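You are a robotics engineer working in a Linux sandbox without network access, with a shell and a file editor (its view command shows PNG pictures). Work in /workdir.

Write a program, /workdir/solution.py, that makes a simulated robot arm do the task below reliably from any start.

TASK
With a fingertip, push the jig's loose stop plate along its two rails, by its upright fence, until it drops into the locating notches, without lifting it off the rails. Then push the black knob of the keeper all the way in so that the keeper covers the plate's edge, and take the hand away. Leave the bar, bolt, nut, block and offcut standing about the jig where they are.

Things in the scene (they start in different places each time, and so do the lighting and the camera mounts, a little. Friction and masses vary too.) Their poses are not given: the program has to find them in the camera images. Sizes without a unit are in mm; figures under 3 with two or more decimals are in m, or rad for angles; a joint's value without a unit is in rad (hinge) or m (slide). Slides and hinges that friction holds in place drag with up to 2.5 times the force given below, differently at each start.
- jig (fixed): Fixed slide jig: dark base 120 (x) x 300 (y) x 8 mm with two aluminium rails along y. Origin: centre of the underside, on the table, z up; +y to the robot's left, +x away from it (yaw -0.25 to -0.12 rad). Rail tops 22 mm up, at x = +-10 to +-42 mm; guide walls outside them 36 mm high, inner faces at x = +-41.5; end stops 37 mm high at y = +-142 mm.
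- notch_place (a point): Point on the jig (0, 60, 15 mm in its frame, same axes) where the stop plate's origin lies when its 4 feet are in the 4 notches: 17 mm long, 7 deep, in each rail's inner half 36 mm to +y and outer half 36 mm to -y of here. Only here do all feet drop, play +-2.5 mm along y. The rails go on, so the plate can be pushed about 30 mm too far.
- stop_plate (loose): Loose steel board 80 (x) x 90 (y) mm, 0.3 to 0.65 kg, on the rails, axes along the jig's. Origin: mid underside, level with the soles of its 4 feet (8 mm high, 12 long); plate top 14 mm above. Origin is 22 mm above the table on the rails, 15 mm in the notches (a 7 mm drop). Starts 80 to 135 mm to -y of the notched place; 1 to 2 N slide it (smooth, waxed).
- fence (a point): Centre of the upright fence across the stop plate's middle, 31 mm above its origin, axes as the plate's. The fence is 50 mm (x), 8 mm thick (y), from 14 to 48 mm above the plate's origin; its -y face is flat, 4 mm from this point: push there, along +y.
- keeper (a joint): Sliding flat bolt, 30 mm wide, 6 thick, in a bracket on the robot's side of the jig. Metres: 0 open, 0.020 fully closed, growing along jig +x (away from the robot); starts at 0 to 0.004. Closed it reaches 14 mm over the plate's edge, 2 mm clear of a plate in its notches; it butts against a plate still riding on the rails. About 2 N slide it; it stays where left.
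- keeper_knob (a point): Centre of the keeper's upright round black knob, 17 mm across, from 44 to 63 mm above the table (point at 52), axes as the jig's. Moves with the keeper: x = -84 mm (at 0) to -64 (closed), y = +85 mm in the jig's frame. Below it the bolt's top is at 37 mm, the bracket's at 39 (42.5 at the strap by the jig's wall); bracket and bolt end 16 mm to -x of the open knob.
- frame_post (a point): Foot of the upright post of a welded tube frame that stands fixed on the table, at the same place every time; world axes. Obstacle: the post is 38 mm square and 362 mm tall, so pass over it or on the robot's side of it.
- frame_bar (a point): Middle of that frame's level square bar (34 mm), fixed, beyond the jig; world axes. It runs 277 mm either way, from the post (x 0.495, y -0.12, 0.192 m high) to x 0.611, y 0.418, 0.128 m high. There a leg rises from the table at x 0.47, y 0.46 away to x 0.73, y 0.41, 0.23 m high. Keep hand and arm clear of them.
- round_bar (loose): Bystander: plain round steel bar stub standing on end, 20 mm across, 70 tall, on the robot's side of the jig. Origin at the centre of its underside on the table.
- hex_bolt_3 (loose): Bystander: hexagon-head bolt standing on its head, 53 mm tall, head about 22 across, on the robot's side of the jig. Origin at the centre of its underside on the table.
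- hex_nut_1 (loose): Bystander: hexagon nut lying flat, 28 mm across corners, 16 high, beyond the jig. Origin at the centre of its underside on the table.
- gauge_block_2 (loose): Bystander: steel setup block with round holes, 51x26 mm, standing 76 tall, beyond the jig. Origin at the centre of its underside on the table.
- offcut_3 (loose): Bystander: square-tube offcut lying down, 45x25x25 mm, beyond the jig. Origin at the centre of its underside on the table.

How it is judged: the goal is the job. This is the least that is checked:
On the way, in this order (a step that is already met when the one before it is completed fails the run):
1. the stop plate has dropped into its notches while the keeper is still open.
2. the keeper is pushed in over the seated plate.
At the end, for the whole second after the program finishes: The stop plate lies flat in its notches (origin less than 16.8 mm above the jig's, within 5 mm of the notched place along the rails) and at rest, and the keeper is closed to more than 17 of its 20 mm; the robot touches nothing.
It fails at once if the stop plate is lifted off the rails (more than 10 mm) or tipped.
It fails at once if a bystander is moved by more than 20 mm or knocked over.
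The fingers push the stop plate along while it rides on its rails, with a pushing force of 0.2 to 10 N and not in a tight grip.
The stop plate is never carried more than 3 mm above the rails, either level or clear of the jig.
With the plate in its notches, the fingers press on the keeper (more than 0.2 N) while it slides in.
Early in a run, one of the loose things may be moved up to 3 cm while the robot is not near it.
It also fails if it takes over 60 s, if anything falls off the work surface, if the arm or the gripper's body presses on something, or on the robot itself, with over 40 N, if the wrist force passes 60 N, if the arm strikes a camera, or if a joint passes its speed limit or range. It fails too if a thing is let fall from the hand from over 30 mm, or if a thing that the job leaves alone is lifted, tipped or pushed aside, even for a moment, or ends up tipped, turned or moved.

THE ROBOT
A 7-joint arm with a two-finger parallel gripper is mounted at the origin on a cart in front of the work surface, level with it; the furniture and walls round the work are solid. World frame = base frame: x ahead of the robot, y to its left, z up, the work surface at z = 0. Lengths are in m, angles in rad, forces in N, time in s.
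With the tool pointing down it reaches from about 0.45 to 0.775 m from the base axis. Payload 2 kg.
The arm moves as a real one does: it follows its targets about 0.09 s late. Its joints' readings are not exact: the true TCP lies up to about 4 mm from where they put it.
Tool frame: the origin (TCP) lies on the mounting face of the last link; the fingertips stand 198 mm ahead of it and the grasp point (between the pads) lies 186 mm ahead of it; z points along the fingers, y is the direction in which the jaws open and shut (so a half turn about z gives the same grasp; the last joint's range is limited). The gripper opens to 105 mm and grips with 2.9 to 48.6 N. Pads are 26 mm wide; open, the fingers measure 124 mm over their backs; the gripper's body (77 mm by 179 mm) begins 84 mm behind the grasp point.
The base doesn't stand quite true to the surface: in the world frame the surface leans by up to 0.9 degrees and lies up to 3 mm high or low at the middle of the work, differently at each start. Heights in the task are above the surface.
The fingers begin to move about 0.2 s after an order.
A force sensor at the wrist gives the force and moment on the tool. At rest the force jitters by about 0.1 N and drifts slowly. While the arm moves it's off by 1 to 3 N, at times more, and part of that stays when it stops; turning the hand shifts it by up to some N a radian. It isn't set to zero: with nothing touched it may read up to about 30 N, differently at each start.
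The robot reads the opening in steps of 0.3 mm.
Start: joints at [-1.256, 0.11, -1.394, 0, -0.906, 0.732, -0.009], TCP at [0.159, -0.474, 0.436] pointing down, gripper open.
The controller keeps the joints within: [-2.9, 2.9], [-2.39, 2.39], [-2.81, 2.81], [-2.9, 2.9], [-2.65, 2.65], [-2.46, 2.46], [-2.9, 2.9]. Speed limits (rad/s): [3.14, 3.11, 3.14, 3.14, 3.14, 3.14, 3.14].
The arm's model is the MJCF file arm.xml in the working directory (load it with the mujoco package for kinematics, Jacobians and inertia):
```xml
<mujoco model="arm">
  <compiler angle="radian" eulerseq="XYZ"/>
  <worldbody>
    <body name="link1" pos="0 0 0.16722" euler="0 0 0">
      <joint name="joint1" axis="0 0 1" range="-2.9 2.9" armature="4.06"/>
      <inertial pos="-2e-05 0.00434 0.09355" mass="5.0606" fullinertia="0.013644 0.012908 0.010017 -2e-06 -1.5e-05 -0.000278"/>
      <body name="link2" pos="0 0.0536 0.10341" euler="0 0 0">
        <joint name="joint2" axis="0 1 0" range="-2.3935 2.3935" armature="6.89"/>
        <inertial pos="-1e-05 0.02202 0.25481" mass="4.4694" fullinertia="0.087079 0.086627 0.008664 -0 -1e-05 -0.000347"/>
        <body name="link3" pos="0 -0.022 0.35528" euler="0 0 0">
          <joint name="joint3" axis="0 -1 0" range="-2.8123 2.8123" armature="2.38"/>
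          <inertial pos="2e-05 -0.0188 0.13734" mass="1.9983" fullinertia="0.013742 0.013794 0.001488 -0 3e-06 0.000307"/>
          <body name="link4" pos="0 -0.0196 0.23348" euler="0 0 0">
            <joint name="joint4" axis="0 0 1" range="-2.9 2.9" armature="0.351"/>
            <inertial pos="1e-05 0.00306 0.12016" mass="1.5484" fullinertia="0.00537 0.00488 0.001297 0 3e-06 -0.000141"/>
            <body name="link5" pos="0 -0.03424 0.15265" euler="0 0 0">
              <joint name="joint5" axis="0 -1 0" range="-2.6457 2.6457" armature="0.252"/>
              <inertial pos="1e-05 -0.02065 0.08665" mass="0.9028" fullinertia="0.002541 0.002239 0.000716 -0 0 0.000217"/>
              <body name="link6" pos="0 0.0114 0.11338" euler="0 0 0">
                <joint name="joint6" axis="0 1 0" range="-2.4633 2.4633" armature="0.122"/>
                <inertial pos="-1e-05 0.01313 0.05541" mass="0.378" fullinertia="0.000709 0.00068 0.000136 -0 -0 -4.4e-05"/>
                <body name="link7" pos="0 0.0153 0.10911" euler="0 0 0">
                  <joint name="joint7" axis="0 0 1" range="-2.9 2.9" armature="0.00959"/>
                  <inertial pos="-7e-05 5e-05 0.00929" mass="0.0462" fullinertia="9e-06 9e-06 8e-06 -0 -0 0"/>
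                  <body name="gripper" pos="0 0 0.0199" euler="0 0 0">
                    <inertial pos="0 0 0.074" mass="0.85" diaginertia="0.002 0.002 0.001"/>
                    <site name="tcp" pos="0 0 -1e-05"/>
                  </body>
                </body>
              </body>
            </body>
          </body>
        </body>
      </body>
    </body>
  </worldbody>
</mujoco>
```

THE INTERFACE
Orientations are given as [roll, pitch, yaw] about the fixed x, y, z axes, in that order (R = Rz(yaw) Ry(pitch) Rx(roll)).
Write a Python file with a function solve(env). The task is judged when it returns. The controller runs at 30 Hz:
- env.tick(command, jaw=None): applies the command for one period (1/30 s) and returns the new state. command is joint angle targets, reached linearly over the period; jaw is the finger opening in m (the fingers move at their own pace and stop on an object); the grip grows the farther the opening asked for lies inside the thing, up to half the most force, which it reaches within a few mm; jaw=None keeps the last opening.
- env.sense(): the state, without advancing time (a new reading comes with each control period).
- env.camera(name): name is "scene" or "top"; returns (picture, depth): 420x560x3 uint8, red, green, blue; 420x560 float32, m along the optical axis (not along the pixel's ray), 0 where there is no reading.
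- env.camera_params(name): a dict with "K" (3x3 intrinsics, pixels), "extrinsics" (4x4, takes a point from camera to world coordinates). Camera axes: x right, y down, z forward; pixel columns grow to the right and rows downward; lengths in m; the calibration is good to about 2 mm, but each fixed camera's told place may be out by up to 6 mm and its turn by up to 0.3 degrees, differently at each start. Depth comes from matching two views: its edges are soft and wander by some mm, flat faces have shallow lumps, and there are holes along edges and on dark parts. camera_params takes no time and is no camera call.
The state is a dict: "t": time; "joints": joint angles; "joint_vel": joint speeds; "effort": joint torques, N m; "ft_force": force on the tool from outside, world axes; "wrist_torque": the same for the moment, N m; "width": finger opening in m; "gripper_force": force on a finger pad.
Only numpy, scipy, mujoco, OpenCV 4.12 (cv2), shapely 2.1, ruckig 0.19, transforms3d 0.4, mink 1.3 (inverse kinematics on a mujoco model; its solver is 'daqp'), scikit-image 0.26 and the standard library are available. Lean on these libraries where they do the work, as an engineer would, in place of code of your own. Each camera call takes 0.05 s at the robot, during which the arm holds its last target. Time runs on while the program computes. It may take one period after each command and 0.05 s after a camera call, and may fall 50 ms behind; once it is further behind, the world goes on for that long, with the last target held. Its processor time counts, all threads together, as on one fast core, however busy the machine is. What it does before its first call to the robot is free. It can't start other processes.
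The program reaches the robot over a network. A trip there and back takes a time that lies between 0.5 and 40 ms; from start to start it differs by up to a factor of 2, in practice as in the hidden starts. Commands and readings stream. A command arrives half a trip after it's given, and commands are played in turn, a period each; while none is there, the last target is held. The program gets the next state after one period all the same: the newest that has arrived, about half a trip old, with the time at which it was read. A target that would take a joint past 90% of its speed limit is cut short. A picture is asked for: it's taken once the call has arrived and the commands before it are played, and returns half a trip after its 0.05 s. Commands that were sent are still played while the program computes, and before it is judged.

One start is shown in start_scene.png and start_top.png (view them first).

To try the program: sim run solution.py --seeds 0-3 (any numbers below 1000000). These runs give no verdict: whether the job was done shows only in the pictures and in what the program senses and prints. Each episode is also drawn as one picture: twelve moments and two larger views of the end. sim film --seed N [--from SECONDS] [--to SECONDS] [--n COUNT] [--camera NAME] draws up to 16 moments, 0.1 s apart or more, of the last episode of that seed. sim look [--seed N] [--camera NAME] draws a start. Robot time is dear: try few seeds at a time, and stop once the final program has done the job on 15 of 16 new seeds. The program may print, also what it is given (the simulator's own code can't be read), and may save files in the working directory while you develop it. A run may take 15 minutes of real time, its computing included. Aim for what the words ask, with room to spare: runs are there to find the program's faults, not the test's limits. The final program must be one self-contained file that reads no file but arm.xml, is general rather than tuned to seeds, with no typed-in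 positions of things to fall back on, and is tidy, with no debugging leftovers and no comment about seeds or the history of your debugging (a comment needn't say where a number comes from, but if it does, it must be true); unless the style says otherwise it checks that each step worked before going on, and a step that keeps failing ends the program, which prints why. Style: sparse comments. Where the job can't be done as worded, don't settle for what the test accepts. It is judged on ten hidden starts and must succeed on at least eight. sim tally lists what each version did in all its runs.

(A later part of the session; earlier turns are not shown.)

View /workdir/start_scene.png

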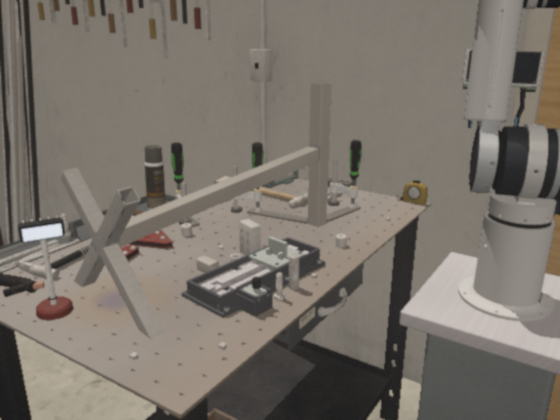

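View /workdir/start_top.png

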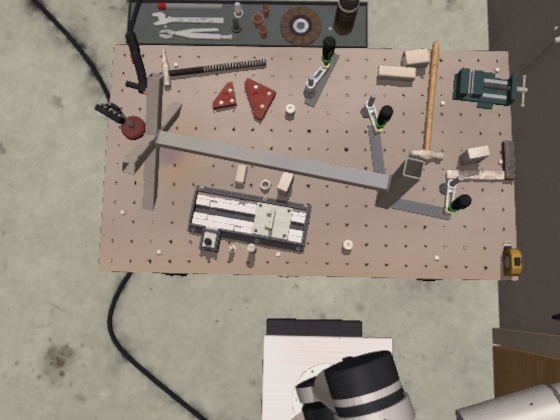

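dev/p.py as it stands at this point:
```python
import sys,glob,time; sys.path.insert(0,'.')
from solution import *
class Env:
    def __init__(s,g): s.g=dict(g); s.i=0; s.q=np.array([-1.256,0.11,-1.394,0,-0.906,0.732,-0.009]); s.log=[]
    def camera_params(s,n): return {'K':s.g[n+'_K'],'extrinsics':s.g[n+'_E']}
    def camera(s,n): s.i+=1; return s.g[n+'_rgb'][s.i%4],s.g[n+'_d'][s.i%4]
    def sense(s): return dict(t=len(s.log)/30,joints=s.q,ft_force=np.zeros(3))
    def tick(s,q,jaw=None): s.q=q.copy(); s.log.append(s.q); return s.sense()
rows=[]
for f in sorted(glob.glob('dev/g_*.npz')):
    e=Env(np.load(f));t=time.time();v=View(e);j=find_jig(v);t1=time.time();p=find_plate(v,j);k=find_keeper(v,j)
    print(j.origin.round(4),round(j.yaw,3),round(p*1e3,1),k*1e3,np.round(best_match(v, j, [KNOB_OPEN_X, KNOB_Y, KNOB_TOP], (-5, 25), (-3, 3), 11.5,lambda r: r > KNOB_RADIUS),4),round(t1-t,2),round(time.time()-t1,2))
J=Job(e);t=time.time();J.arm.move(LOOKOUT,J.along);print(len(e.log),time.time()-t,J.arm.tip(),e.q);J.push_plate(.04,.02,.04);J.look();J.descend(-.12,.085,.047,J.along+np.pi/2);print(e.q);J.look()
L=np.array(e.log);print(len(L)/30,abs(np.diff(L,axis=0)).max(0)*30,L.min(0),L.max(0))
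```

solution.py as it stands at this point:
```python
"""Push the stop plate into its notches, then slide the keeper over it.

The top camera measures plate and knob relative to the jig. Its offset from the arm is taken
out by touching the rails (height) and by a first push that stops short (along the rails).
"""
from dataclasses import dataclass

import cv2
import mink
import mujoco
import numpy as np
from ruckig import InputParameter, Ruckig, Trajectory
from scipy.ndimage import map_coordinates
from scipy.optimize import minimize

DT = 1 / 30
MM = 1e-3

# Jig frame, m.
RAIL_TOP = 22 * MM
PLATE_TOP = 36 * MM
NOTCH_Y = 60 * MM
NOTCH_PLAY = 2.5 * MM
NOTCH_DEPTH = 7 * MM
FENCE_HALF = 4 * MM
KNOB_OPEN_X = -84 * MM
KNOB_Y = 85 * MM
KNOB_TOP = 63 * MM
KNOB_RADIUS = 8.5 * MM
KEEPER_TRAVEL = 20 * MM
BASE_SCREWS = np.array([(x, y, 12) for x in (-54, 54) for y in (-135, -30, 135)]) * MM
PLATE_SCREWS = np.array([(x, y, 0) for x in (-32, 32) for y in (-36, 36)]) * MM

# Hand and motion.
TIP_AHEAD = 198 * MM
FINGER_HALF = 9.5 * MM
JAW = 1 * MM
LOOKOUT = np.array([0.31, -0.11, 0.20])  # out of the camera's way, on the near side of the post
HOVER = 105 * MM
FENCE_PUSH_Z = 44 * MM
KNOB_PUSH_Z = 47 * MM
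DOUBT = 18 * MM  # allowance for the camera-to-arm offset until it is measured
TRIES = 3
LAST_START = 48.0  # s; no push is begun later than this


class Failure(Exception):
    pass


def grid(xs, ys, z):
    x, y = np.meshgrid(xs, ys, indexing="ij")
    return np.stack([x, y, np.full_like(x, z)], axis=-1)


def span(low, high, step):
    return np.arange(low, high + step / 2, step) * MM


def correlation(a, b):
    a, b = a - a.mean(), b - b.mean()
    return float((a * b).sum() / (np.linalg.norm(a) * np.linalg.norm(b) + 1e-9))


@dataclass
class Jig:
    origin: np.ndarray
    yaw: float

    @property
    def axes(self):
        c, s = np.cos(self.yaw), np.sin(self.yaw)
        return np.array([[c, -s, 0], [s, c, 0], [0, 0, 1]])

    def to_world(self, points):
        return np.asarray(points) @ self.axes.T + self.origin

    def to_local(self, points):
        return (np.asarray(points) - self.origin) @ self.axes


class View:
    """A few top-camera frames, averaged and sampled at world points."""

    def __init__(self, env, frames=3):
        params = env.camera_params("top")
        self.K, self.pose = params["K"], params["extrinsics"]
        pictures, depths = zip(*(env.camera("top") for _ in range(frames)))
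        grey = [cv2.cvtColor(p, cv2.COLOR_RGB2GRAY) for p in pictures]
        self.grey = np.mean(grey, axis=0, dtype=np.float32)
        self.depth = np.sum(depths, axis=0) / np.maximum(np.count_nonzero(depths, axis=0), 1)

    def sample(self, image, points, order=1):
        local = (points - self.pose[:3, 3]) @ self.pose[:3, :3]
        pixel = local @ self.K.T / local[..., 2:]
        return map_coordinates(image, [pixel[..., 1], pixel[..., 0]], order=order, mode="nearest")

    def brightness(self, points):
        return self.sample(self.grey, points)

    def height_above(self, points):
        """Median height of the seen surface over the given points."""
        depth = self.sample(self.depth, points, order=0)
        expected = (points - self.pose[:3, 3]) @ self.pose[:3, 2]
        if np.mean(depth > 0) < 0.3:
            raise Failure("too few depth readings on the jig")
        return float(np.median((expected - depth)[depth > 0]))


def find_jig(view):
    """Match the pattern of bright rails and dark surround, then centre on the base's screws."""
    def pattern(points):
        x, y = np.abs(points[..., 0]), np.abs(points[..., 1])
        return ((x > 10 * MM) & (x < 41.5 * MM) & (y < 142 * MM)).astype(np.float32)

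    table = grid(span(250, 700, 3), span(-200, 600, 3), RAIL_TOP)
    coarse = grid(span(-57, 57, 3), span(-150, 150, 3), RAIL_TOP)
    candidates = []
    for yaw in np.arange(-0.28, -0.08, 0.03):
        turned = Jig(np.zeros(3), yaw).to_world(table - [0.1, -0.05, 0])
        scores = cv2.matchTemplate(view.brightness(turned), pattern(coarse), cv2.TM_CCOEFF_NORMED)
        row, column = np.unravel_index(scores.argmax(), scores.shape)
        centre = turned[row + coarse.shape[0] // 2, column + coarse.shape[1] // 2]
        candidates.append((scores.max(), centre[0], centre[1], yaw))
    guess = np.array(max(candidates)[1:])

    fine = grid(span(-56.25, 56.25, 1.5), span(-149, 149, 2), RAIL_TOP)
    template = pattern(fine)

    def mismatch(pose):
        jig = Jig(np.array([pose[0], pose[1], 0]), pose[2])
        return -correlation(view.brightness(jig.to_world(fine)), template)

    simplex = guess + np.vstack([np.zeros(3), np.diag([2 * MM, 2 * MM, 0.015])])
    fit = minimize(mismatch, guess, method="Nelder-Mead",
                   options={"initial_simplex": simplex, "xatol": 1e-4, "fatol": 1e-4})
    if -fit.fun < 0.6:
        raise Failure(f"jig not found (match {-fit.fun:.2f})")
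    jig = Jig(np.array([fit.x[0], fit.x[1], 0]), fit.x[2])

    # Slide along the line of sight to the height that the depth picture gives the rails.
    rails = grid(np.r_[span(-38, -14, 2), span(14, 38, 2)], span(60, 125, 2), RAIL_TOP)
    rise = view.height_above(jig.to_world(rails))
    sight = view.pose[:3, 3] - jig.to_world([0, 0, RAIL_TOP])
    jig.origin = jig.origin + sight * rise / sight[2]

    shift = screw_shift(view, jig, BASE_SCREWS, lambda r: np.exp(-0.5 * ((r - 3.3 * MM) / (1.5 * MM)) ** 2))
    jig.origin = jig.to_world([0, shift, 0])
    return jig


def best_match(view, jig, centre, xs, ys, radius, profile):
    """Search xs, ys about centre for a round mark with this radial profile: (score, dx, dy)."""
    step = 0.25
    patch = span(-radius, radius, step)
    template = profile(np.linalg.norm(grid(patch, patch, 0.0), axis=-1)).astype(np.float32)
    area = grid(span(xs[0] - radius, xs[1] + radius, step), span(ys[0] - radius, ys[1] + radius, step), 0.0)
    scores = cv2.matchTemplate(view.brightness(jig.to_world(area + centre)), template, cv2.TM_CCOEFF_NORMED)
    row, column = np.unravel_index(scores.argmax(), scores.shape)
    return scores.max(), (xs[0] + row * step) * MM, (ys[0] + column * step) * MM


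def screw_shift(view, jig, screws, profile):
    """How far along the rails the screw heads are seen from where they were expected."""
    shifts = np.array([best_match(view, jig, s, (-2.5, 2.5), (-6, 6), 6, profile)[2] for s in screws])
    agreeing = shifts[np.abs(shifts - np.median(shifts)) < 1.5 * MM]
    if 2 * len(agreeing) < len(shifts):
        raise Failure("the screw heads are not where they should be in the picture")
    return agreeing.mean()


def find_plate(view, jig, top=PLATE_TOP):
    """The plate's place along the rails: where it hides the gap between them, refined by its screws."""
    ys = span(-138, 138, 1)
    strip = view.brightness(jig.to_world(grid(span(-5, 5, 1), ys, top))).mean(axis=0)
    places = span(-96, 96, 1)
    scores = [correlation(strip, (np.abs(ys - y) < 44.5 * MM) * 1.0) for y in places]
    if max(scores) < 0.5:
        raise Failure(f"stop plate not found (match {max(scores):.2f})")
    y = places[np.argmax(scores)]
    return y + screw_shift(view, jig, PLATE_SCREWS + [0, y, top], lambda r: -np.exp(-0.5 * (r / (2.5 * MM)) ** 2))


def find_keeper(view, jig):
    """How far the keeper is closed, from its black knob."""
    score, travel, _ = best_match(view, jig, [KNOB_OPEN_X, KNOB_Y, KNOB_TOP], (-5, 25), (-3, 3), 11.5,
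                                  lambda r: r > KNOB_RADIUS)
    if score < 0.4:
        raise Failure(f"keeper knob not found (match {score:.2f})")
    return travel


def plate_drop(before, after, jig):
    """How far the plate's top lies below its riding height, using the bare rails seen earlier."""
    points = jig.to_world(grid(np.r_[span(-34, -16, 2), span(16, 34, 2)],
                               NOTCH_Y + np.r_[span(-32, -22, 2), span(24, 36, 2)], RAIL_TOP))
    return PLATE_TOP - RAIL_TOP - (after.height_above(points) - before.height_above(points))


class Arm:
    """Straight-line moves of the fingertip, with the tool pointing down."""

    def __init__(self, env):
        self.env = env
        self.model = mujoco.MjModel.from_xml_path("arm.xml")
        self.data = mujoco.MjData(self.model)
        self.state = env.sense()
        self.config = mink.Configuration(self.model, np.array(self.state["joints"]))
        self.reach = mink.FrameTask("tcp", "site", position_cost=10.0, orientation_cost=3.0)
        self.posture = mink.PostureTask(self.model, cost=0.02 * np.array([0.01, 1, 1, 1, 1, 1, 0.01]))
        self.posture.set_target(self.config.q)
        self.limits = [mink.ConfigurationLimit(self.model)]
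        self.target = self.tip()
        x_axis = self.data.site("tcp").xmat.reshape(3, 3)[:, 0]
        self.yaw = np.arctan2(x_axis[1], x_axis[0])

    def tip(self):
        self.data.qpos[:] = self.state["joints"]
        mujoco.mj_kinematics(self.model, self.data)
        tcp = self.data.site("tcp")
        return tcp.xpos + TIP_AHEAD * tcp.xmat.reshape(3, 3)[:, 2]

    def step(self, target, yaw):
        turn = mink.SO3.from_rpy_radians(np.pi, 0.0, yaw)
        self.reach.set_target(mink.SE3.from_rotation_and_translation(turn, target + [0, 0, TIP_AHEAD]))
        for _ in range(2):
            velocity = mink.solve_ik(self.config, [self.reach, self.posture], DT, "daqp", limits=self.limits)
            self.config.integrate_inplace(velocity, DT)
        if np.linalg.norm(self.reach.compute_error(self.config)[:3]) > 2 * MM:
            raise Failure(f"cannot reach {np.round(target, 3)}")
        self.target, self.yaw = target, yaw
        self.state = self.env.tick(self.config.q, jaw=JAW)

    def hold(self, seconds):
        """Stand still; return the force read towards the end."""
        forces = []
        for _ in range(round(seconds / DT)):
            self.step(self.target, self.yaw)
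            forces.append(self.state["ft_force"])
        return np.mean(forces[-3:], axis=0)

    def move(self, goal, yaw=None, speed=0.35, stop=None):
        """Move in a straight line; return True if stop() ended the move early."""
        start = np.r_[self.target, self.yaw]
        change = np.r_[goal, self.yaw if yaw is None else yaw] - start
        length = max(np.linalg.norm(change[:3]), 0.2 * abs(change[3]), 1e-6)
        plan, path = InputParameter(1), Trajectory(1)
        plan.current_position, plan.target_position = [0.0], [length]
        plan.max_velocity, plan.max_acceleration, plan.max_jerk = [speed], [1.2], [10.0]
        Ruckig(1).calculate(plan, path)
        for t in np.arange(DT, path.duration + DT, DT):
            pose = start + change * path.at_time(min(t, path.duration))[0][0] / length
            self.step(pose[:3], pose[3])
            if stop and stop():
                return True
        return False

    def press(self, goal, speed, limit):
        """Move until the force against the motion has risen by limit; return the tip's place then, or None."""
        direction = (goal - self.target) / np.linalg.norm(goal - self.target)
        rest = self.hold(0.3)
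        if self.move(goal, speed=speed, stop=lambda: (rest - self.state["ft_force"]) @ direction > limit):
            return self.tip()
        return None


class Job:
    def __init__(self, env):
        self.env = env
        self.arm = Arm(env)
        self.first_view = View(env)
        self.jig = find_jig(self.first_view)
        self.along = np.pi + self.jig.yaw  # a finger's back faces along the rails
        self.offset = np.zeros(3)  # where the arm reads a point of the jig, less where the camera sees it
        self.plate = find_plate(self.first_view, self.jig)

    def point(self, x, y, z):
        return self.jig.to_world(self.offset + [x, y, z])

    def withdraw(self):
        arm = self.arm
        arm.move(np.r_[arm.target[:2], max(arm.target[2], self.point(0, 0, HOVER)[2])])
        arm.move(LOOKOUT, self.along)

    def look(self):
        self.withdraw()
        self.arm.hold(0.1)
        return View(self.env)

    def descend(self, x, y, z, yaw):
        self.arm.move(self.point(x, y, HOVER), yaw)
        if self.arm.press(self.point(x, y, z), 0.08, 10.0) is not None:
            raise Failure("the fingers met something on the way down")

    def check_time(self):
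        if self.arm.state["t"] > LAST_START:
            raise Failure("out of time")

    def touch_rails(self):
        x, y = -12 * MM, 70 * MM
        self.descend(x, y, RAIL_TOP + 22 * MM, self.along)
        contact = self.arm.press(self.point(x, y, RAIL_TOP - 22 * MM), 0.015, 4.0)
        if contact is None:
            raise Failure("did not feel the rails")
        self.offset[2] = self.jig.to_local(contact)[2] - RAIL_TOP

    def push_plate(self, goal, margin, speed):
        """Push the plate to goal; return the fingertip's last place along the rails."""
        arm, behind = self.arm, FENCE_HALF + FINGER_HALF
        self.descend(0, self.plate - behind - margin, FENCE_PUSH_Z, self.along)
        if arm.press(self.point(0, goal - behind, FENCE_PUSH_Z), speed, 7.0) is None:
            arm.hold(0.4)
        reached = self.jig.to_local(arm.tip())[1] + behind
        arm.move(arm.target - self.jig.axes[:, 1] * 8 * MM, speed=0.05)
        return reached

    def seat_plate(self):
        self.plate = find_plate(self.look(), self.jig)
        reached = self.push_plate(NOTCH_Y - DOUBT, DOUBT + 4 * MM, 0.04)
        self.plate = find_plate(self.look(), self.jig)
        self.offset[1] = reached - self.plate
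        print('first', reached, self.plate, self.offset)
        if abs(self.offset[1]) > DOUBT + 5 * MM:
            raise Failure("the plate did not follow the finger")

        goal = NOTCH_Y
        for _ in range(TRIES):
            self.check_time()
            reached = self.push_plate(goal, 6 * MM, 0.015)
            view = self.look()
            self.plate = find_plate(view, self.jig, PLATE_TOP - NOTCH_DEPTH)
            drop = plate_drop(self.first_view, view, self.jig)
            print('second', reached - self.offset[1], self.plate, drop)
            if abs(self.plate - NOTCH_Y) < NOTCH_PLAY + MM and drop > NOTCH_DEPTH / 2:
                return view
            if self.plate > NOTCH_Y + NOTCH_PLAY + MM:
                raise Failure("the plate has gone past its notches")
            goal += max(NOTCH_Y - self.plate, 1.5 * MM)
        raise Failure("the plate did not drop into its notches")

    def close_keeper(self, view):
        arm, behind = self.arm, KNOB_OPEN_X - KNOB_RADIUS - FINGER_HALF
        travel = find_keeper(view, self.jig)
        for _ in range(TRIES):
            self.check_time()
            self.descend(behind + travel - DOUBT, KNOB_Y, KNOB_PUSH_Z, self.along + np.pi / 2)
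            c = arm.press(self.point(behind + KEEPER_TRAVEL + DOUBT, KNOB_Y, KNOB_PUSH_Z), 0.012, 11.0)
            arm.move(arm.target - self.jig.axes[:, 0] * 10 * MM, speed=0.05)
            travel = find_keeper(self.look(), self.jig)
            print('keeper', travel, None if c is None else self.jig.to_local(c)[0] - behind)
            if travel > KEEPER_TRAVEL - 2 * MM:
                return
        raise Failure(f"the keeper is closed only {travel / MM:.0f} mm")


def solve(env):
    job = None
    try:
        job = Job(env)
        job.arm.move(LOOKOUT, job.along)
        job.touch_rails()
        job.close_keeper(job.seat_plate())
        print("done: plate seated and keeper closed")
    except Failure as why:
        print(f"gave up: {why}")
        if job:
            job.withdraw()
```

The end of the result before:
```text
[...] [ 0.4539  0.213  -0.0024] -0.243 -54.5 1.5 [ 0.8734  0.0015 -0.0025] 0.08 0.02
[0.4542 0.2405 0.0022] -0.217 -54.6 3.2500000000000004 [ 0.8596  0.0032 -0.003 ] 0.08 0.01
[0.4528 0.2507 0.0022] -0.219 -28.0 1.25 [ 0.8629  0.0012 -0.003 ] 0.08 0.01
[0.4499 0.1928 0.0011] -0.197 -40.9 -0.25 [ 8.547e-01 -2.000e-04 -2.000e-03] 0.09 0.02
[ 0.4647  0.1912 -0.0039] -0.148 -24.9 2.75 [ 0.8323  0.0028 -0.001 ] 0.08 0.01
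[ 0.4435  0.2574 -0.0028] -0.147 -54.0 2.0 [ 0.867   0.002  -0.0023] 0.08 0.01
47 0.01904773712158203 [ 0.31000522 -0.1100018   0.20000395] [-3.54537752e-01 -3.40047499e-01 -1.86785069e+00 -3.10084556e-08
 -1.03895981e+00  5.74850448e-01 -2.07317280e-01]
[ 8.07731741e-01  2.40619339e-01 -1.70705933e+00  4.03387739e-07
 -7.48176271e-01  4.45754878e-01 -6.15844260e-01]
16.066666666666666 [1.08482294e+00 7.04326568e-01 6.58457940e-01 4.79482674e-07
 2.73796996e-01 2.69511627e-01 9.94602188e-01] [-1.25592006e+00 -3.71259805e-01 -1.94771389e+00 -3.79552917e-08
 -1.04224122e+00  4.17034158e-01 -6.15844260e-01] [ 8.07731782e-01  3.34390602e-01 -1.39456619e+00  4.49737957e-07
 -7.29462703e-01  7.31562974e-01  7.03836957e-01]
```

```bash
cd /workdir; sed -i 's/KNOB_TOP = 63/KNOB_Z = 52/; s/KNOB_TOP/KNOB_Z/; s/(-5, 25), (-3, 3), 11.5/(-5, 25), (-4, 4), 11.5/' solution.py
cat > dev/wrap.txt <<'E'

_solve=solve
def solve(env):
    import pickle,time
    log=[];pics=[]
    class W:
        def sense(s): return env.sense()
        def camera_params(s,n): return env.camera_params(n)
        def camera(s,n):
            r=env.camera(n); pics.append((len(log),r)); return r
        def tick(s,q,jaw=None):
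            st=env.tick(q,jaw=jaw); log.append((np.array(q),st)); return st
    try: _solve(W())
    finally:
        fn='/workdir/dev/l_%d.pkl'%time.time_ns(); print(fn)
        pickle.dump((log,pics,env.camera_params('top')),open(fn,'wb'))
E
cat solution.py dev/wrap.txt > dev/t.py; sim run dev/t.py --seeds 0
```

```text
seed 0: ran (36.21 s, 0.05 s of it while the program computed)
  peaks (forces smoothed over 0.04 s; joint_speed as a share of its limit): {'wrist_N': 16.68, 'joint_speed': 0.34}
  printed:
    first 0.04241508941521411 0.0455 [ 0.         -0.00308491 -0.01036922]
    second 0.060016055978101716 0.060125 0.005033709733155416
    keeper 0.021750000000000002 0.01799654932377917
    done: plate seated and keeper closed
    /workdir/dev/l_1799223973238108003.pkl
seed 0 drawn, picture: /workdir/pics/film_11_0.png
1 run
```

View /workdir/pics/film_11_0.png

```bash
cd /workdir; cat > dev/pl.py <<'E'
import sys,glob,pickle; sys.path.insert(0,'.')
from solution import *
def load(f):
    log,pics,par=pickle.load(open(f,'rb'))
    class Env:
        i=0
        def camera_params(s,n): return par
        def camera(s,n): s.i+=1; return pics[s.i-1][1]
    e=Env(); views=[View(e) for _ in range(len(pics)//3)]
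    j=find_jig(views[0]); m=mujoco.MjModel.from_xml_path('arm.xml');d=mujoco.MjData(m)
    def tip(q):
        d.qpos[:]=q;mujoco.mj_kinematics(m,d);return j.to_local(d.site_xpos[0]+.198*d.site_xmat[0].reshape(3,3)[:,2])*1e3
    t=np.array([s['t'] for q,s in log]);C=np.array([tip(q) for q,s in log]);M=np.array([tip(s['joints']) for q,s in log]);F=np.array([s['ft_force'] for q,s in log])@j.axes
    return j,views,t,C,M,F,log,pics
def plot(t,Y,lo,hi,step,H=260,Wd=1900):
    im=np.full((H,Wd,3),255,np.uint8);X=(t/t[-1]*(Wd-1)).astype(int)
    for g in np.arange(np.ceil(lo/step)*step,hi,step):
        y=int((hi-g)/(hi-lo)*H);cv2.line(im,(0,y),(Wd,y),(215,)*3);cv2.putText(im,'%g'%g,(0,y),0,.4,(0,0,0))
    for s in range(0,int(t[-1]),2): x=int(s/t[-1]*Wd);cv2.line(im,(x,0),(x,H),(215,)*3);cv2.putText(im,str(s),(x,H-3),0,.4,(0,0,0))
    for k,c in enumerate([(0,0,255),(0,160,0),(255,0,0)]): cv2.polylines(im,[np.c_[X,np.clip((hi-Y[:,k])/(hi-lo)*H,0,H)].astype(np.int32)],False,c)
    return im
if __name__=='__main__':
    j,views,t,C,M,F,log,pics=load(sys.argv[1] if len(sys.argv)>1 else sorted(glob.glob('dev/l_*'))[-1])
    ims=[cv2.resize(v.brightness(j.to_world(grid(span(-110,70,.7)[::-1],span(-165,165,.7)[::-1],.029))).astype(np.uint8),(475,260)) for v in views[-4:]]
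    cv2.imwrite('dev/a.png',np.vstack([plot(t,M,-140,140,20),plot(t,M-C,-4,4,1),plot(t,F-F[0],-16,12,2,400),cv2.cvtColor(np.hstack(ims),cv2.COLOR_GRAY2BGR)]))
E
python3 dev/pl.py
```

View /workdir/dev/a.png

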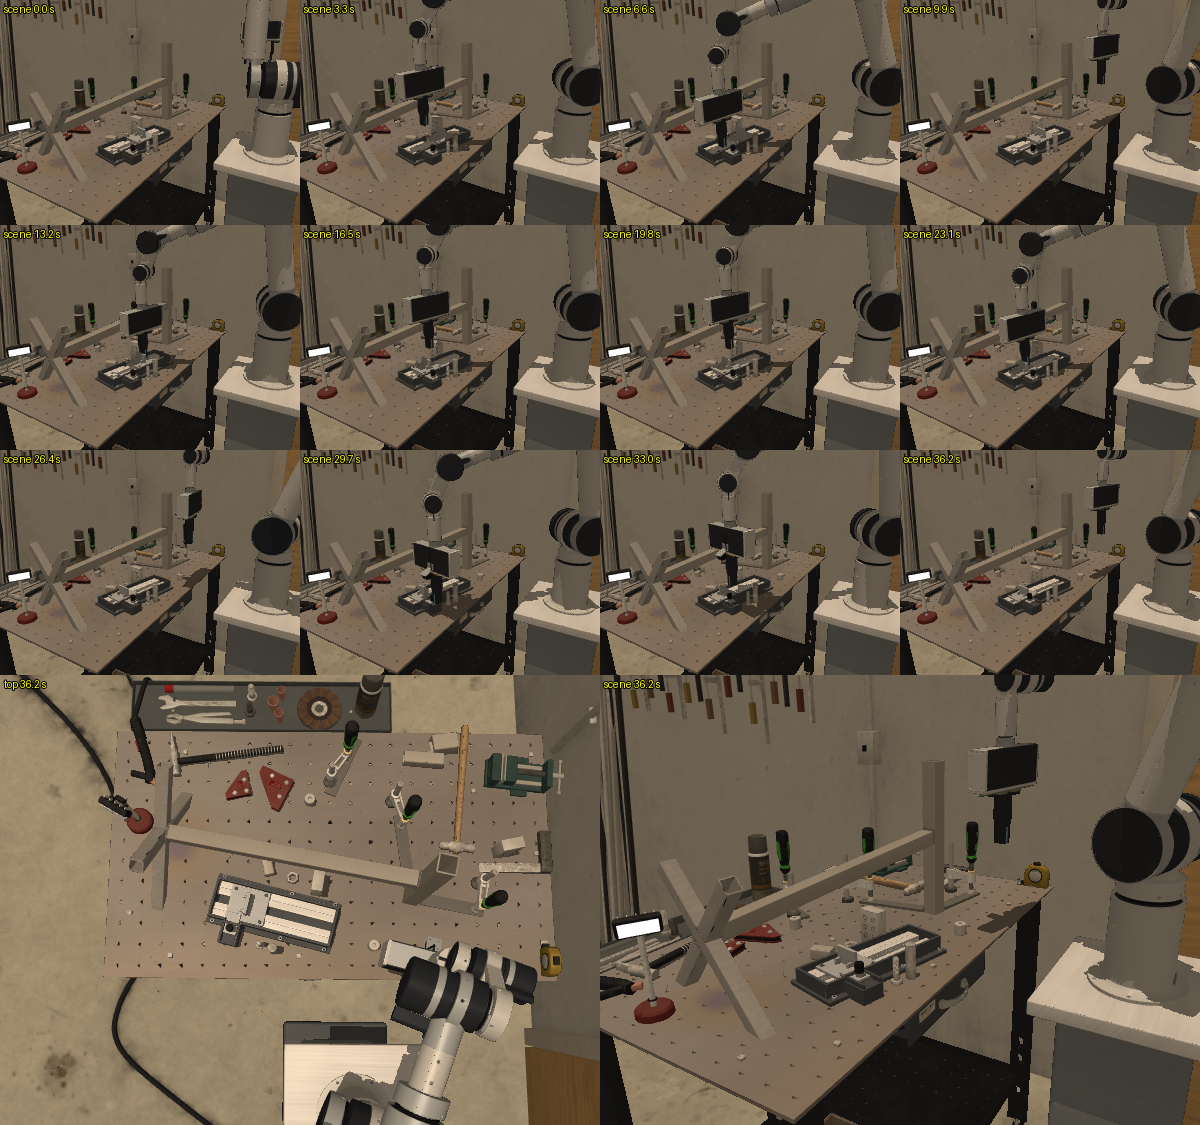

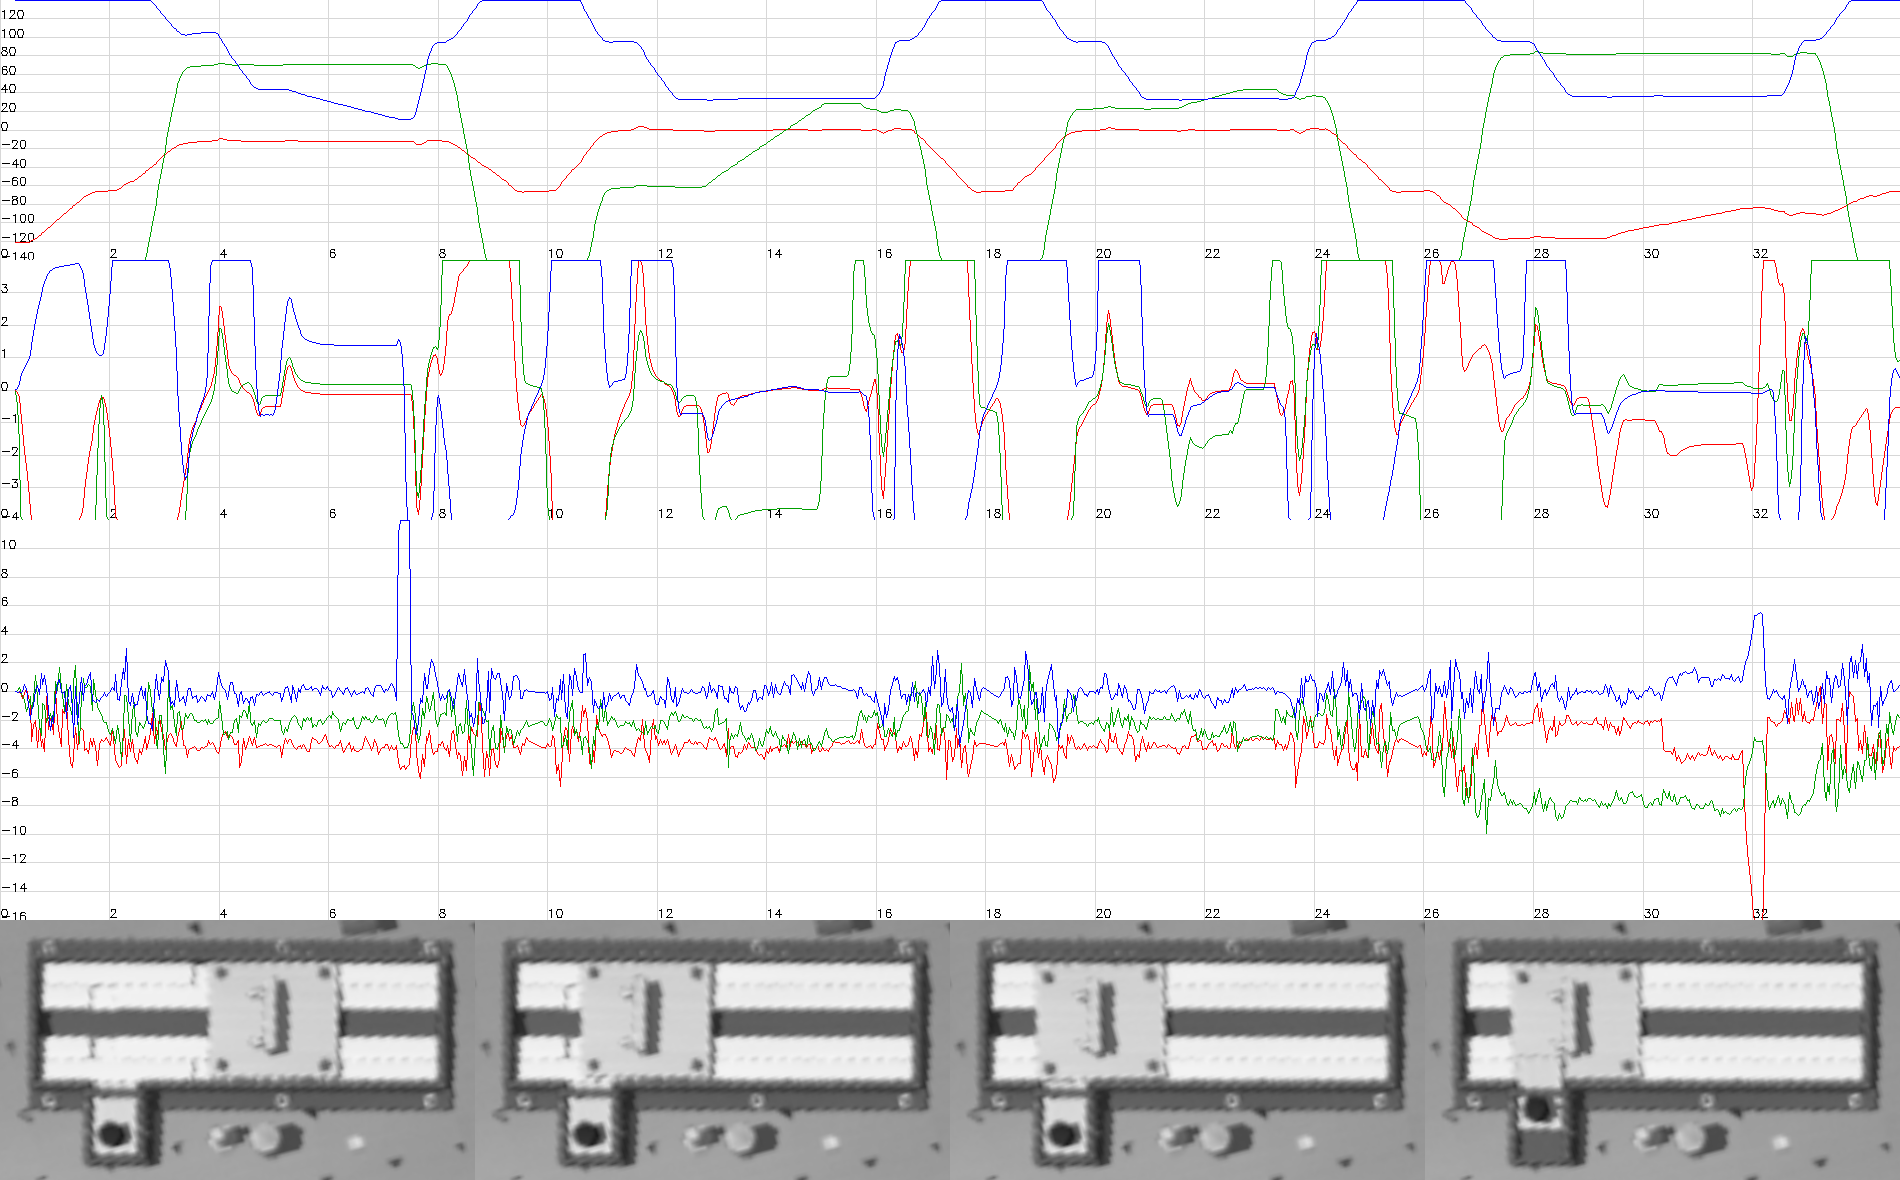

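```bash
cd /workdir; python3 - <<'E'
s=open('solution.py').read()
s=s.replace('''        if self.move(goal, speed=speed, stop=lambda: (rest - self.state["ft_force"]) @ direction > limit):
            return self.tip()
        return None
''','''        while self.move(goal, speed=speed, stop=lambda: (rest - self.state["ft_force"]) @ direction > limit):
            contact = self.tip()
            if (rest - self.hold(0.15)) @ direction > 0.7 * limit:  # a passing spike is not a contact
                return contact
        return None
''')
s=s.replace("x, y = -12 * MM, 70 * MM","x, y = -12 * MM, 78 * MM  # bare rail, beyond the plate and off the gap")
s=s.replace("self.push_plate(NOTCH_Y - DOUBT, DOUBT","self.push_plate(NOTCH_Y - NOTCH_PLAY - DOUBT, DOUBT")
s=s.replace("self.push_plate(goal, 6 * MM","self.push_plate(goal, 8 * MM")
s=s.replace("            goal += max(NOTCH_Y - self.plate, 1.5 * MM)\n","            goal += max(NOTCH_Y + MM - self.plate, 0.0)\n")
s=s.replace("if travel > KEEPER_TRAVEL - 2 * MM:","if c is not None and travel > KEEPER_TRAVEL - 2 * MM:")
open('solution.py','w').write(s)
E
cat solution.py dev/wrap.txt > dev/t.py; sim run dev/t.py --seeds 1-4
```

```text
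seed 1: ran (38.38 s, 0.09 s of it while the program computed)
  peaks (forces smoothed over 0.04 s; joint_speed as a share of its limit): {'wrist_N': 16.02, 'joint_speed': 0.35}
  printed:
    first 0.039957058526753346 0.0496875 [ 0.         -0.00973044  0.00132487]
    second 0.06026481434284995 0.060625 0.00514707647372336
    keeper 0.02075 0.02649225286962538
    done: plate seated and keeper closed
    /workdir/dev/l_1799224058375884046.pkl
seed 2: ran (36.46 s)
  peaks (forces smoothed over 0.04 s; joint_speed as a share of its limit): {'wrist_N': 16.51, 'joint_speed': 0.34}
  printed:
    first 0.039885894287985196 0.045625 [ 0.         -0.00573911 -0.00451037]
    second 0.060125179588576994 0.06 0.0035177245844204494
    keeper 0.02125 0.01631131441095081
    done: plate seated and keeper closed
    /workdir/dev/l_1799224055983331014.pkl
seed 3: ran (37.01 s)
  peaks (forces smoothed over 0.04 s; joint_speed as a share of its limit): {'wrist_N': 19.29, 'joint_speed': 0.35}
  printed:
    first 0.039901153936997905 0.03825 [0.         0.00165115 0.00044215]
    second 0.06014365550382483 0.0601875 0.004913125565668135
    keeper 0.02 0.0193245041145078
    done: plate seated and keeper closed
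    /workdir/dev/l_1799224056893192125.pkl
seed 4: ran (37.82 s, 0.07 s of it while the program computed)
  peaks (forces smoothed over 0.04 s; joint_speed as a share of its limit): {'wrist_N': 16.09, 'joint_speed': 0.34}
  printed:
    first 0.03993107319425869 0.0425625 [ 0.         -0.00263143  0.00317093]
    second 0.060140143053255525 0.0601875 0.004175516882099932
    keeper 0.021 0.026465445361839673
    done: plate seated and keeper closed
    /workdir/dev/l_1799224057046021154.pkl
seed 1 drawn, picture: /workdir/pics/film_15_1.png
seed 2 drawn, picture: /workdir/pics/film_15_2.png
seed 3 drawn, picture: /workdir/pics/film_15_3.png
seed 4 drawn, picture: /workdir/pics/film_15_4.png
4 run
```

```bash
cd /workdir; cat > dev/d.py <<'E'
import sys; sys.path.insert(0,'dev')
from pl import *
rows=[]
def hm(v,j,P):
    P=j.to_world(P);d=v.sample(v.depth,P,0);e=(P-v.pose[:3,3])@v.pose[:3,2];return np.where(d>0,e-d,np.nan)*1e3
for f in sorted(glob.glob('dev/l_*')):
    j,V,*_=load(f); ps=[find_plate(v,j) for v in V[:4]]
    G=grid(span(-110,70,1)[::-1],span(-165,165,1)[::-1],.022)
    rows.append(np.hstack([cv2.applyColorMap(np.clip(np.nan_to_num((hm(v,j,G)-hm(V[0],j,G)*(k>0))+15)/50*255,0,255).astype(np.uint8),cv2.COLORMAP_TURBO) for k,v in enumerate(V[:5])]))
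    def reg(p,ys,xs=np.r_[span(-34,-16,2),span(16,34,2)],z=.033): return grid(xs,p+ys,z)
    ys=np.r_[span(-34,-18,2),span(22,36,2)]
    print(np.round(np.array(ps)*1e3,1),'abs',[round(float(np.nanmedian(hm(v,j,reg(p,ys)))),1) for v,p in zip(V,ps)],
     'whole',[round(float(np.nanmean(hm(v,j,reg(p,span(-35,35,1),span(-30,30,1))))),1) for v,p in zip(V,ps)],
     'diff lead',[round(float(np.nanmedian(hm(v,j,reg(p,span(18,34,1),span(-30,30,1)))-hm(V[0],j,reg(p,span(18,34,1),span(-30,30,1))))),1) for v,p in zip(V[2:],ps[2:])])
cv2.imwrite('dev/a.png',np.vstack(rows))
E
python3 dev/d.py
```

View /workdir/dev/a.png

```text
[-25.8 -25.8  45.5  59.2] abs [-1.0, 0.1, 1.9, -3.5] whole [2.6, 3.3, 6.8, 1.2] diff lead [17.8, 13.8]
[-36.8 -36.7  45.6  58.9] abs [6.1, 6.4, 4.8, -2.3] whole [9.8, 10.3, 7.8, 2.1] diff lead [19.2, 14.3]
[-51.8 -51.8  38.2  59.3] abs [1.4, 1.4, 3.2, -4.1] whole [5.6, 4.3, 7.7, 0.7] diff lead [17.4, 14.6]
[-54.5 -54.5  42.6  59.2] abs [5.2, 4.4, 4.7, -2.2] whole [8.1, 7.7, 9.1, 2.0] diff lead [18.0, 12.8]
[-51.9 -51.9  49.7  59.4] abs [1.8, 1.7, 2.3, -4.1] whole [5.2, 4.9, 7.3, 0.3] diff lead [19.4, 13.0]
```

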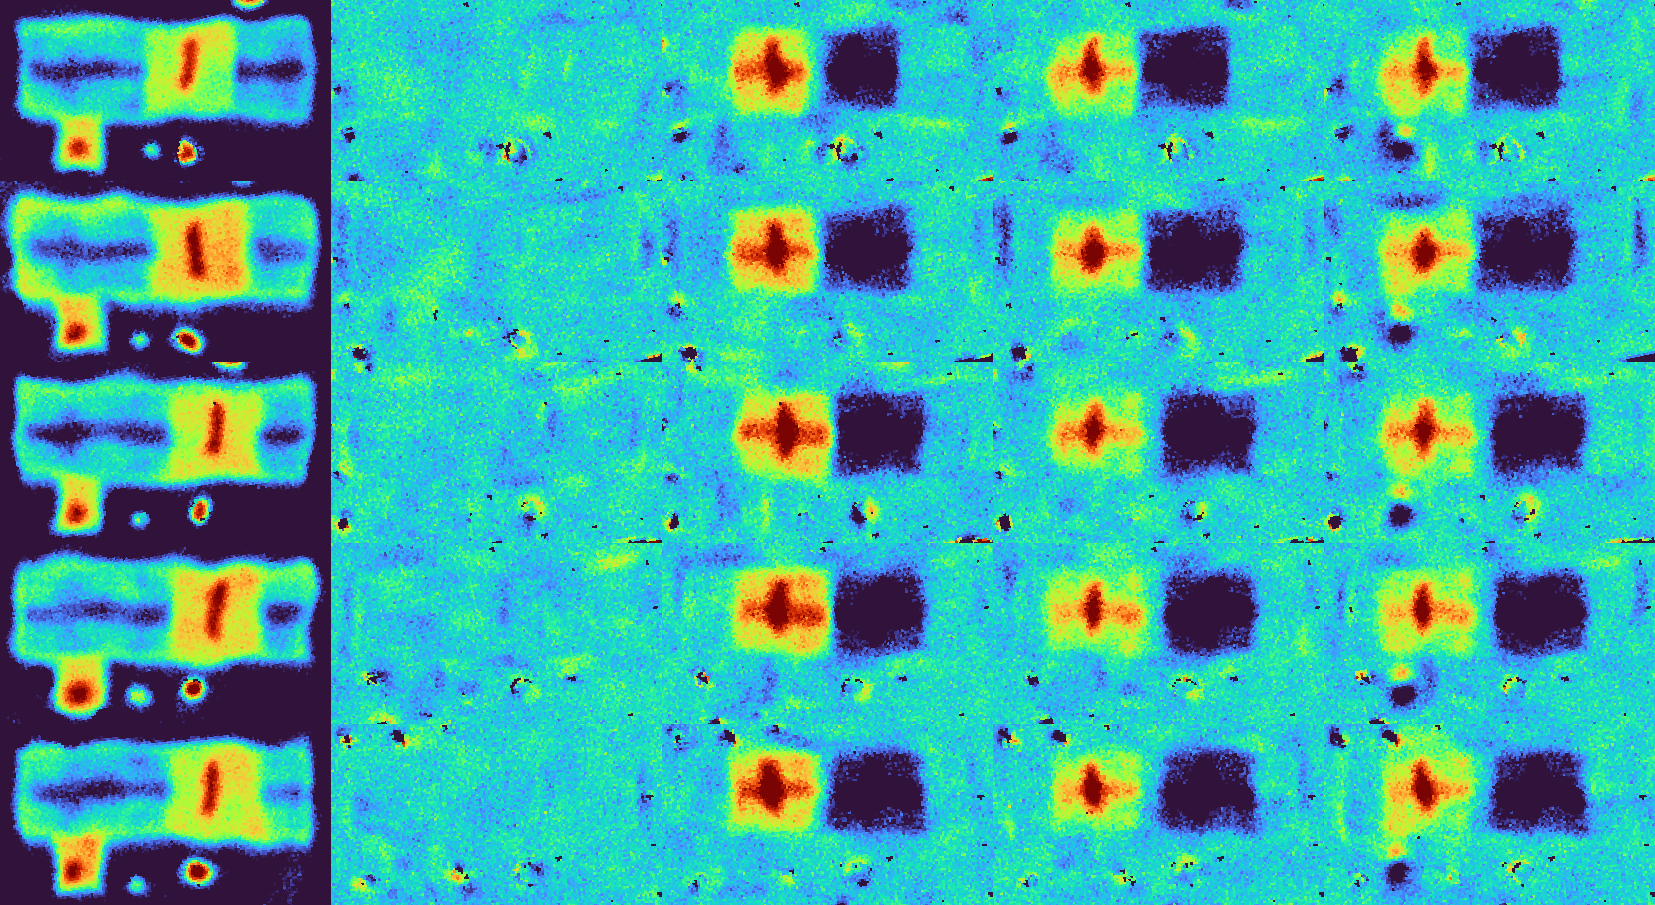

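```bash
cd /workdir; python3 - <<'E'
s=open('solution.py').read()
a=s.index("def plate_drop");b=s.index("class Arm")
s=s[:a]+'''def plate_height(view, jig, plate):
    """Height of the plate's top on either side of the fence; only differences are dependable."""
    top = grid(np.r_[span(-34, -16, 2), span(16, 34, 2)],
               plate + np.r_[span(-34, -18, 2), span(22, 36, 2)], PLATE_TOP)
    return PLATE_TOP + view.height_above(jig.to_world(top))


'''+s[b:]
s=s[:s.index("class Job")]+'''class Job:
    def __init__(self, env):
        self.env = env
        self.arm = Arm(env)
        self.view = View(env)
        self.jig = find_jig(self.view)
        self.along = np.pi + self.jig.yaw  # a finger's back faces along the rails
        self.offset = np.zeros(3)  # where the arm reads a point of the jig, less where the camera sees it
        self.aim = NOTCH_Y
        self.riding_height = None

    def point(self, x, y, z):
        return self.jig.to_world(self.offset + [x, y, z])

    def look(self):
        """Take the hand up and away, and renew the view."""
        arm = self.arm
        arm.move(np.r_[arm.target[:2], max(arm.target[2], self.point(0, 0, HOVER)[2])])
        arm.move(LOOKOUT, self.along)
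        arm.hold(0.1)
        self.view = View(self.env)

    def descend(self, x, y, z, yaw):
        self.arm.move(self.point(x, y, HOVER), yaw)
        if self.arm.press(self.point(x, y, z), speed=0.08, limit=10.0) is not None:
            raise Failure("the fingers met something on the way down")

    def push_plate(self, plate, goal, margin, speed):
        """Push the plate towards goal, see where it went, and learn the offset along the rails."""
        arm, behind = self.arm, FENCE_HALF + FINGER_HALF
        if plate < NOTCH_Y - 2 * NOTCH_PLAY:
            self.riding_height = plate_height(self.view, self.jig, plate)
        self.descend(0, plate - behind - margin, FENCE_PUSH_Z, self.along)
        if arm.press(self.point(0, goal - behind, FENCE_PUSH_Z), speed, limit=6.0) is None:
            arm.hold(0.4)
        reached = self.jig.to_local(arm.tip())[1] + behind
        arm.move(arm.target - self.jig.axes[:, 1] * BACK_OFF, speed=0.05)
        self.look()
        plate = find_plate(self.view, self.jig)
        if abs(reached - plate) > DOUBT + 5 * MM:
            raise Failure("the plate did not follow the finger")
        self.offset[1] = reached - plate
        return plate

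    def touch_rails(self):
        x, y = -12 * MM, 78 * MM  # bare rail, beyond the plate and off the gap
        self.descend(x, y, RAIL_TOP + 22 * MM, self.along)
        contact = self.arm.press(self.point(x, y, RAIL_TOP - 22 * MM), speed=0.015, limit=4.0)
        if contact is None:
            raise Failure("did not feel the rails")
        self.offset[2] = self.jig.to_local(contact)[2] - RAIL_TOP
        self.look()

    def bring_plate_near(self):
        plate = find_plate(self.view, self.jig)
        self.push_plate(plate, NOTCH_Y - NOTCH_PLAY - DOUBT, margin=DOUBT + 4 * MM, speed=0.04)

    def seat_plate(self):
        # Stop by position: pushing on against the notches' ends would tip the plate at a few newtons.
        plate = find_plate(self.view, self.jig)
        if plate > NOTCH_Y + NOTCH_PLAY + MM:
            raise Failure("the plate is past its notches")
        plate = self.push_plate(plate, self.aim, margin=BACK_OFF, speed=0.015)
        drop = self.riding_height - plate_height(self.view, self.jig, plate)
        report = f"plate {(plate - NOTCH_Y) / MM:+.1f} mm from the notched place, {drop / MM:.1f} mm down"
        if abs(plate - NOTCH_Y) > NOTCH_PLAY + MM or drop < NOTCH_DEPTH / 2:
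            self.aim += MM
            raise Failure(report)
        print(report)

    def close_keeper(self):
        arm, behind = self.arm, KNOB_OPEN_X - KNOB_RADIUS - FINGER_HALF
        travel = find_keeper(self.view, self.jig)
        self.descend(behind + travel - DOUBT, KNOB_Y, KNOB_PUSH_Z, self.along + np.pi / 2)
        stop = arm.press(self.point(behind + KEEPER_TRAVEL + DOUBT, KNOB_Y, KNOB_PUSH_Z), speed=0.012, limit=11.0)
        arm.move(arm.target - self.jig.axes[:, 0] * BACK_OFF, speed=0.05)
        self.look()
        travel = find_keeper(self.view, self.jig)
        report = f"keeper seen {travel / MM:.1f} mm in, its stop {'not felt' if stop is None else 'felt'}"
        if stop is None or travel < KEEPER_TRAVEL - 2 * MM:
            raise Failure(report)
        print(report)

    def attempt(self, step):
        for _ in range(TRIES):
            if self.arm.state["t"] > LAST_START:
                raise Failure(f"no time left for {step.__name__}")
            try:
                step()
                return
            except Failure as why:
                print(f"{step.__name__} failed: {why}")
                self.look()
        raise Failure(f"{step.__name__} failed {TRIES} times")

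    def run(self):
        self.arm.move(LOOKOUT, self.along)
        for step in (self.touch_rails, self.bring_plate_near, self.seat_plate, self.close_keeper):
            self.attempt(step)


def solve(env):
    try:
        Job(env).run()
        print("done")
    except Failure as why:
        print(f"gave up: {why}")
'''
s=s.replace("def find_plate(view, jig, top=PLATE_TOP):","def find_plate(view, jig):").replace("ys, top)))","ys, PLATE_TOP)))").replace("""    return y + screw_shift(view, jig, PLATE_SCREWS + [0, y, top], lambda r: -np.exp(-0.5 * (r / (2.5 * MM)) ** 2))""","""    return y + screw_shift(view, jig, PLATE_SCREWS + [0, y, 0], lambda r: -np.exp(-0.5 * (r / (2.5 * MM)) ** 2))""").replace("PLATE_SCREWS = np.array([(x, y, 0)","PLATE_SCREWS = np.array([(x, y, 36)")
s=s.replace("DOUBT = 18","BACK_OFF = 8 * MM\nDOUBT = 18")
s=s.replace("""    table = grid(span(250, 700, 3), span(-200, 600, 3), RAIL_TOP)
""","""    table = grid(span(150, 600, 3), span(-150, 650, 3), RAIL_TOP)
""").replace("to_world(table - [0.1, -0.05, 0])","to_world(table)").replace("span(150, 600, 3)","span(150, 651, 3)").replace("span(-150, 650, 3)","span(-150, 651, 3)")
s=s.replace("no push is begun","no step is begun")
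open('solution.py','w').write(s)
E
sed -i '/^J=Job/,$d' dev/p.py; sed -i 's/KNOB_TOP/KNOB_Z/' dev/p.py; python3 dev/p.py | cut -c1-60; python3 -m pyflakes solution.py; sim run solution.py --seeds 100-103
```

```text
[ 0.4441  0.2628 -0.0031] -0.126 -51.9 0.5 [8.621e-01 5.000e
[0.4466 0.1921 0.0056] -0.24 -36.9 0.5 [ 7.982e-01  5.000e-0
[ 0.4374  0.1791 -0.0044] -0.173 -51.7 -0.5 [ 8.807e-01 -5.0
[0.4541 0.1872 0.0123] -0.251 -25.7 3.5 [ 0.8353  0.0035 -0.
[ 0.4539  0.213  -0.0024] -0.243 -54.5 2.0 [ 8.703e-01  2.00
[0.4542 0.2405 0.0022] -0.217 -54.6 4.0 [ 0.874   0.004  -0.
[0.4528 0.2507 0.0022] -0.219 -28.0 2.0 [ 0.8756  0.002  -0.
[0.4499 0.1928 0.0011] -0.197 -40.9 0.25 [ 8.534e-01  2.000e
[ 0.4647  0.1912 -0.0039] -0.148 -24.9 3.75 [8.306e-01 3.800
[ 0.4435  0.2574 -0.0028] -0.147 -54.0 2.75 [ 8.636e-01  2.8
seed 100: ran (38.64 s)
  peaks (forces smoothed over 0.04 s; joint_speed as a share of its limit): {'wrist_N': 17.01, 'joint_speed': 0.34}
  printed:
    plate -2.7 mm from the notched place, 6.1 mm down
    keeper seen 22.0 mm in, its stop felt
    done
seed 101: ran (35.95 s)
  peaks (forces smoothed over 0.04 s; joint_speed as a share of its limit): {'wrist_N': 17.1, 'joint_speed': 0.34}
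  printed:
    plate -0.5 mm from the notched place, 6.7 mm down
    keeper seen 19.0 mm in, its stop felt
    done
seed 102: ran (37.67 s)
  peaks (forces smoothed over 0.04 s; joint_speed as a share of its limit): {'wrist_N': 16.71, 'joint_speed': 0.35}
  printed:
    plate -1.3 mm from the notched place, 6.3 mm down
    keeper seen 21.5 mm in, its stop felt
    done
seed 103: ran (36.85 s)
  peaks (forces smoothed over 0.04 s; joint_speed as a share of its limit): {'wrist_N': 17.74, 'joint_speed': 0.35}
  printed:
    plate -0.4 mm from the notched place, 6.3 mm down
    keeper seen 21.0 mm in, its stop felt
    done
seed 100 drawn, picture: /workdir/pics/film_19_100.png
seed 101 drawn, picture: /workdir/pics/film_19_101.png
seed 102 drawn, picture: /workdir/pics/film_19_102.png
seed 103 drawn, picture: /workdir/pics/film_19_103.png
4 run
```

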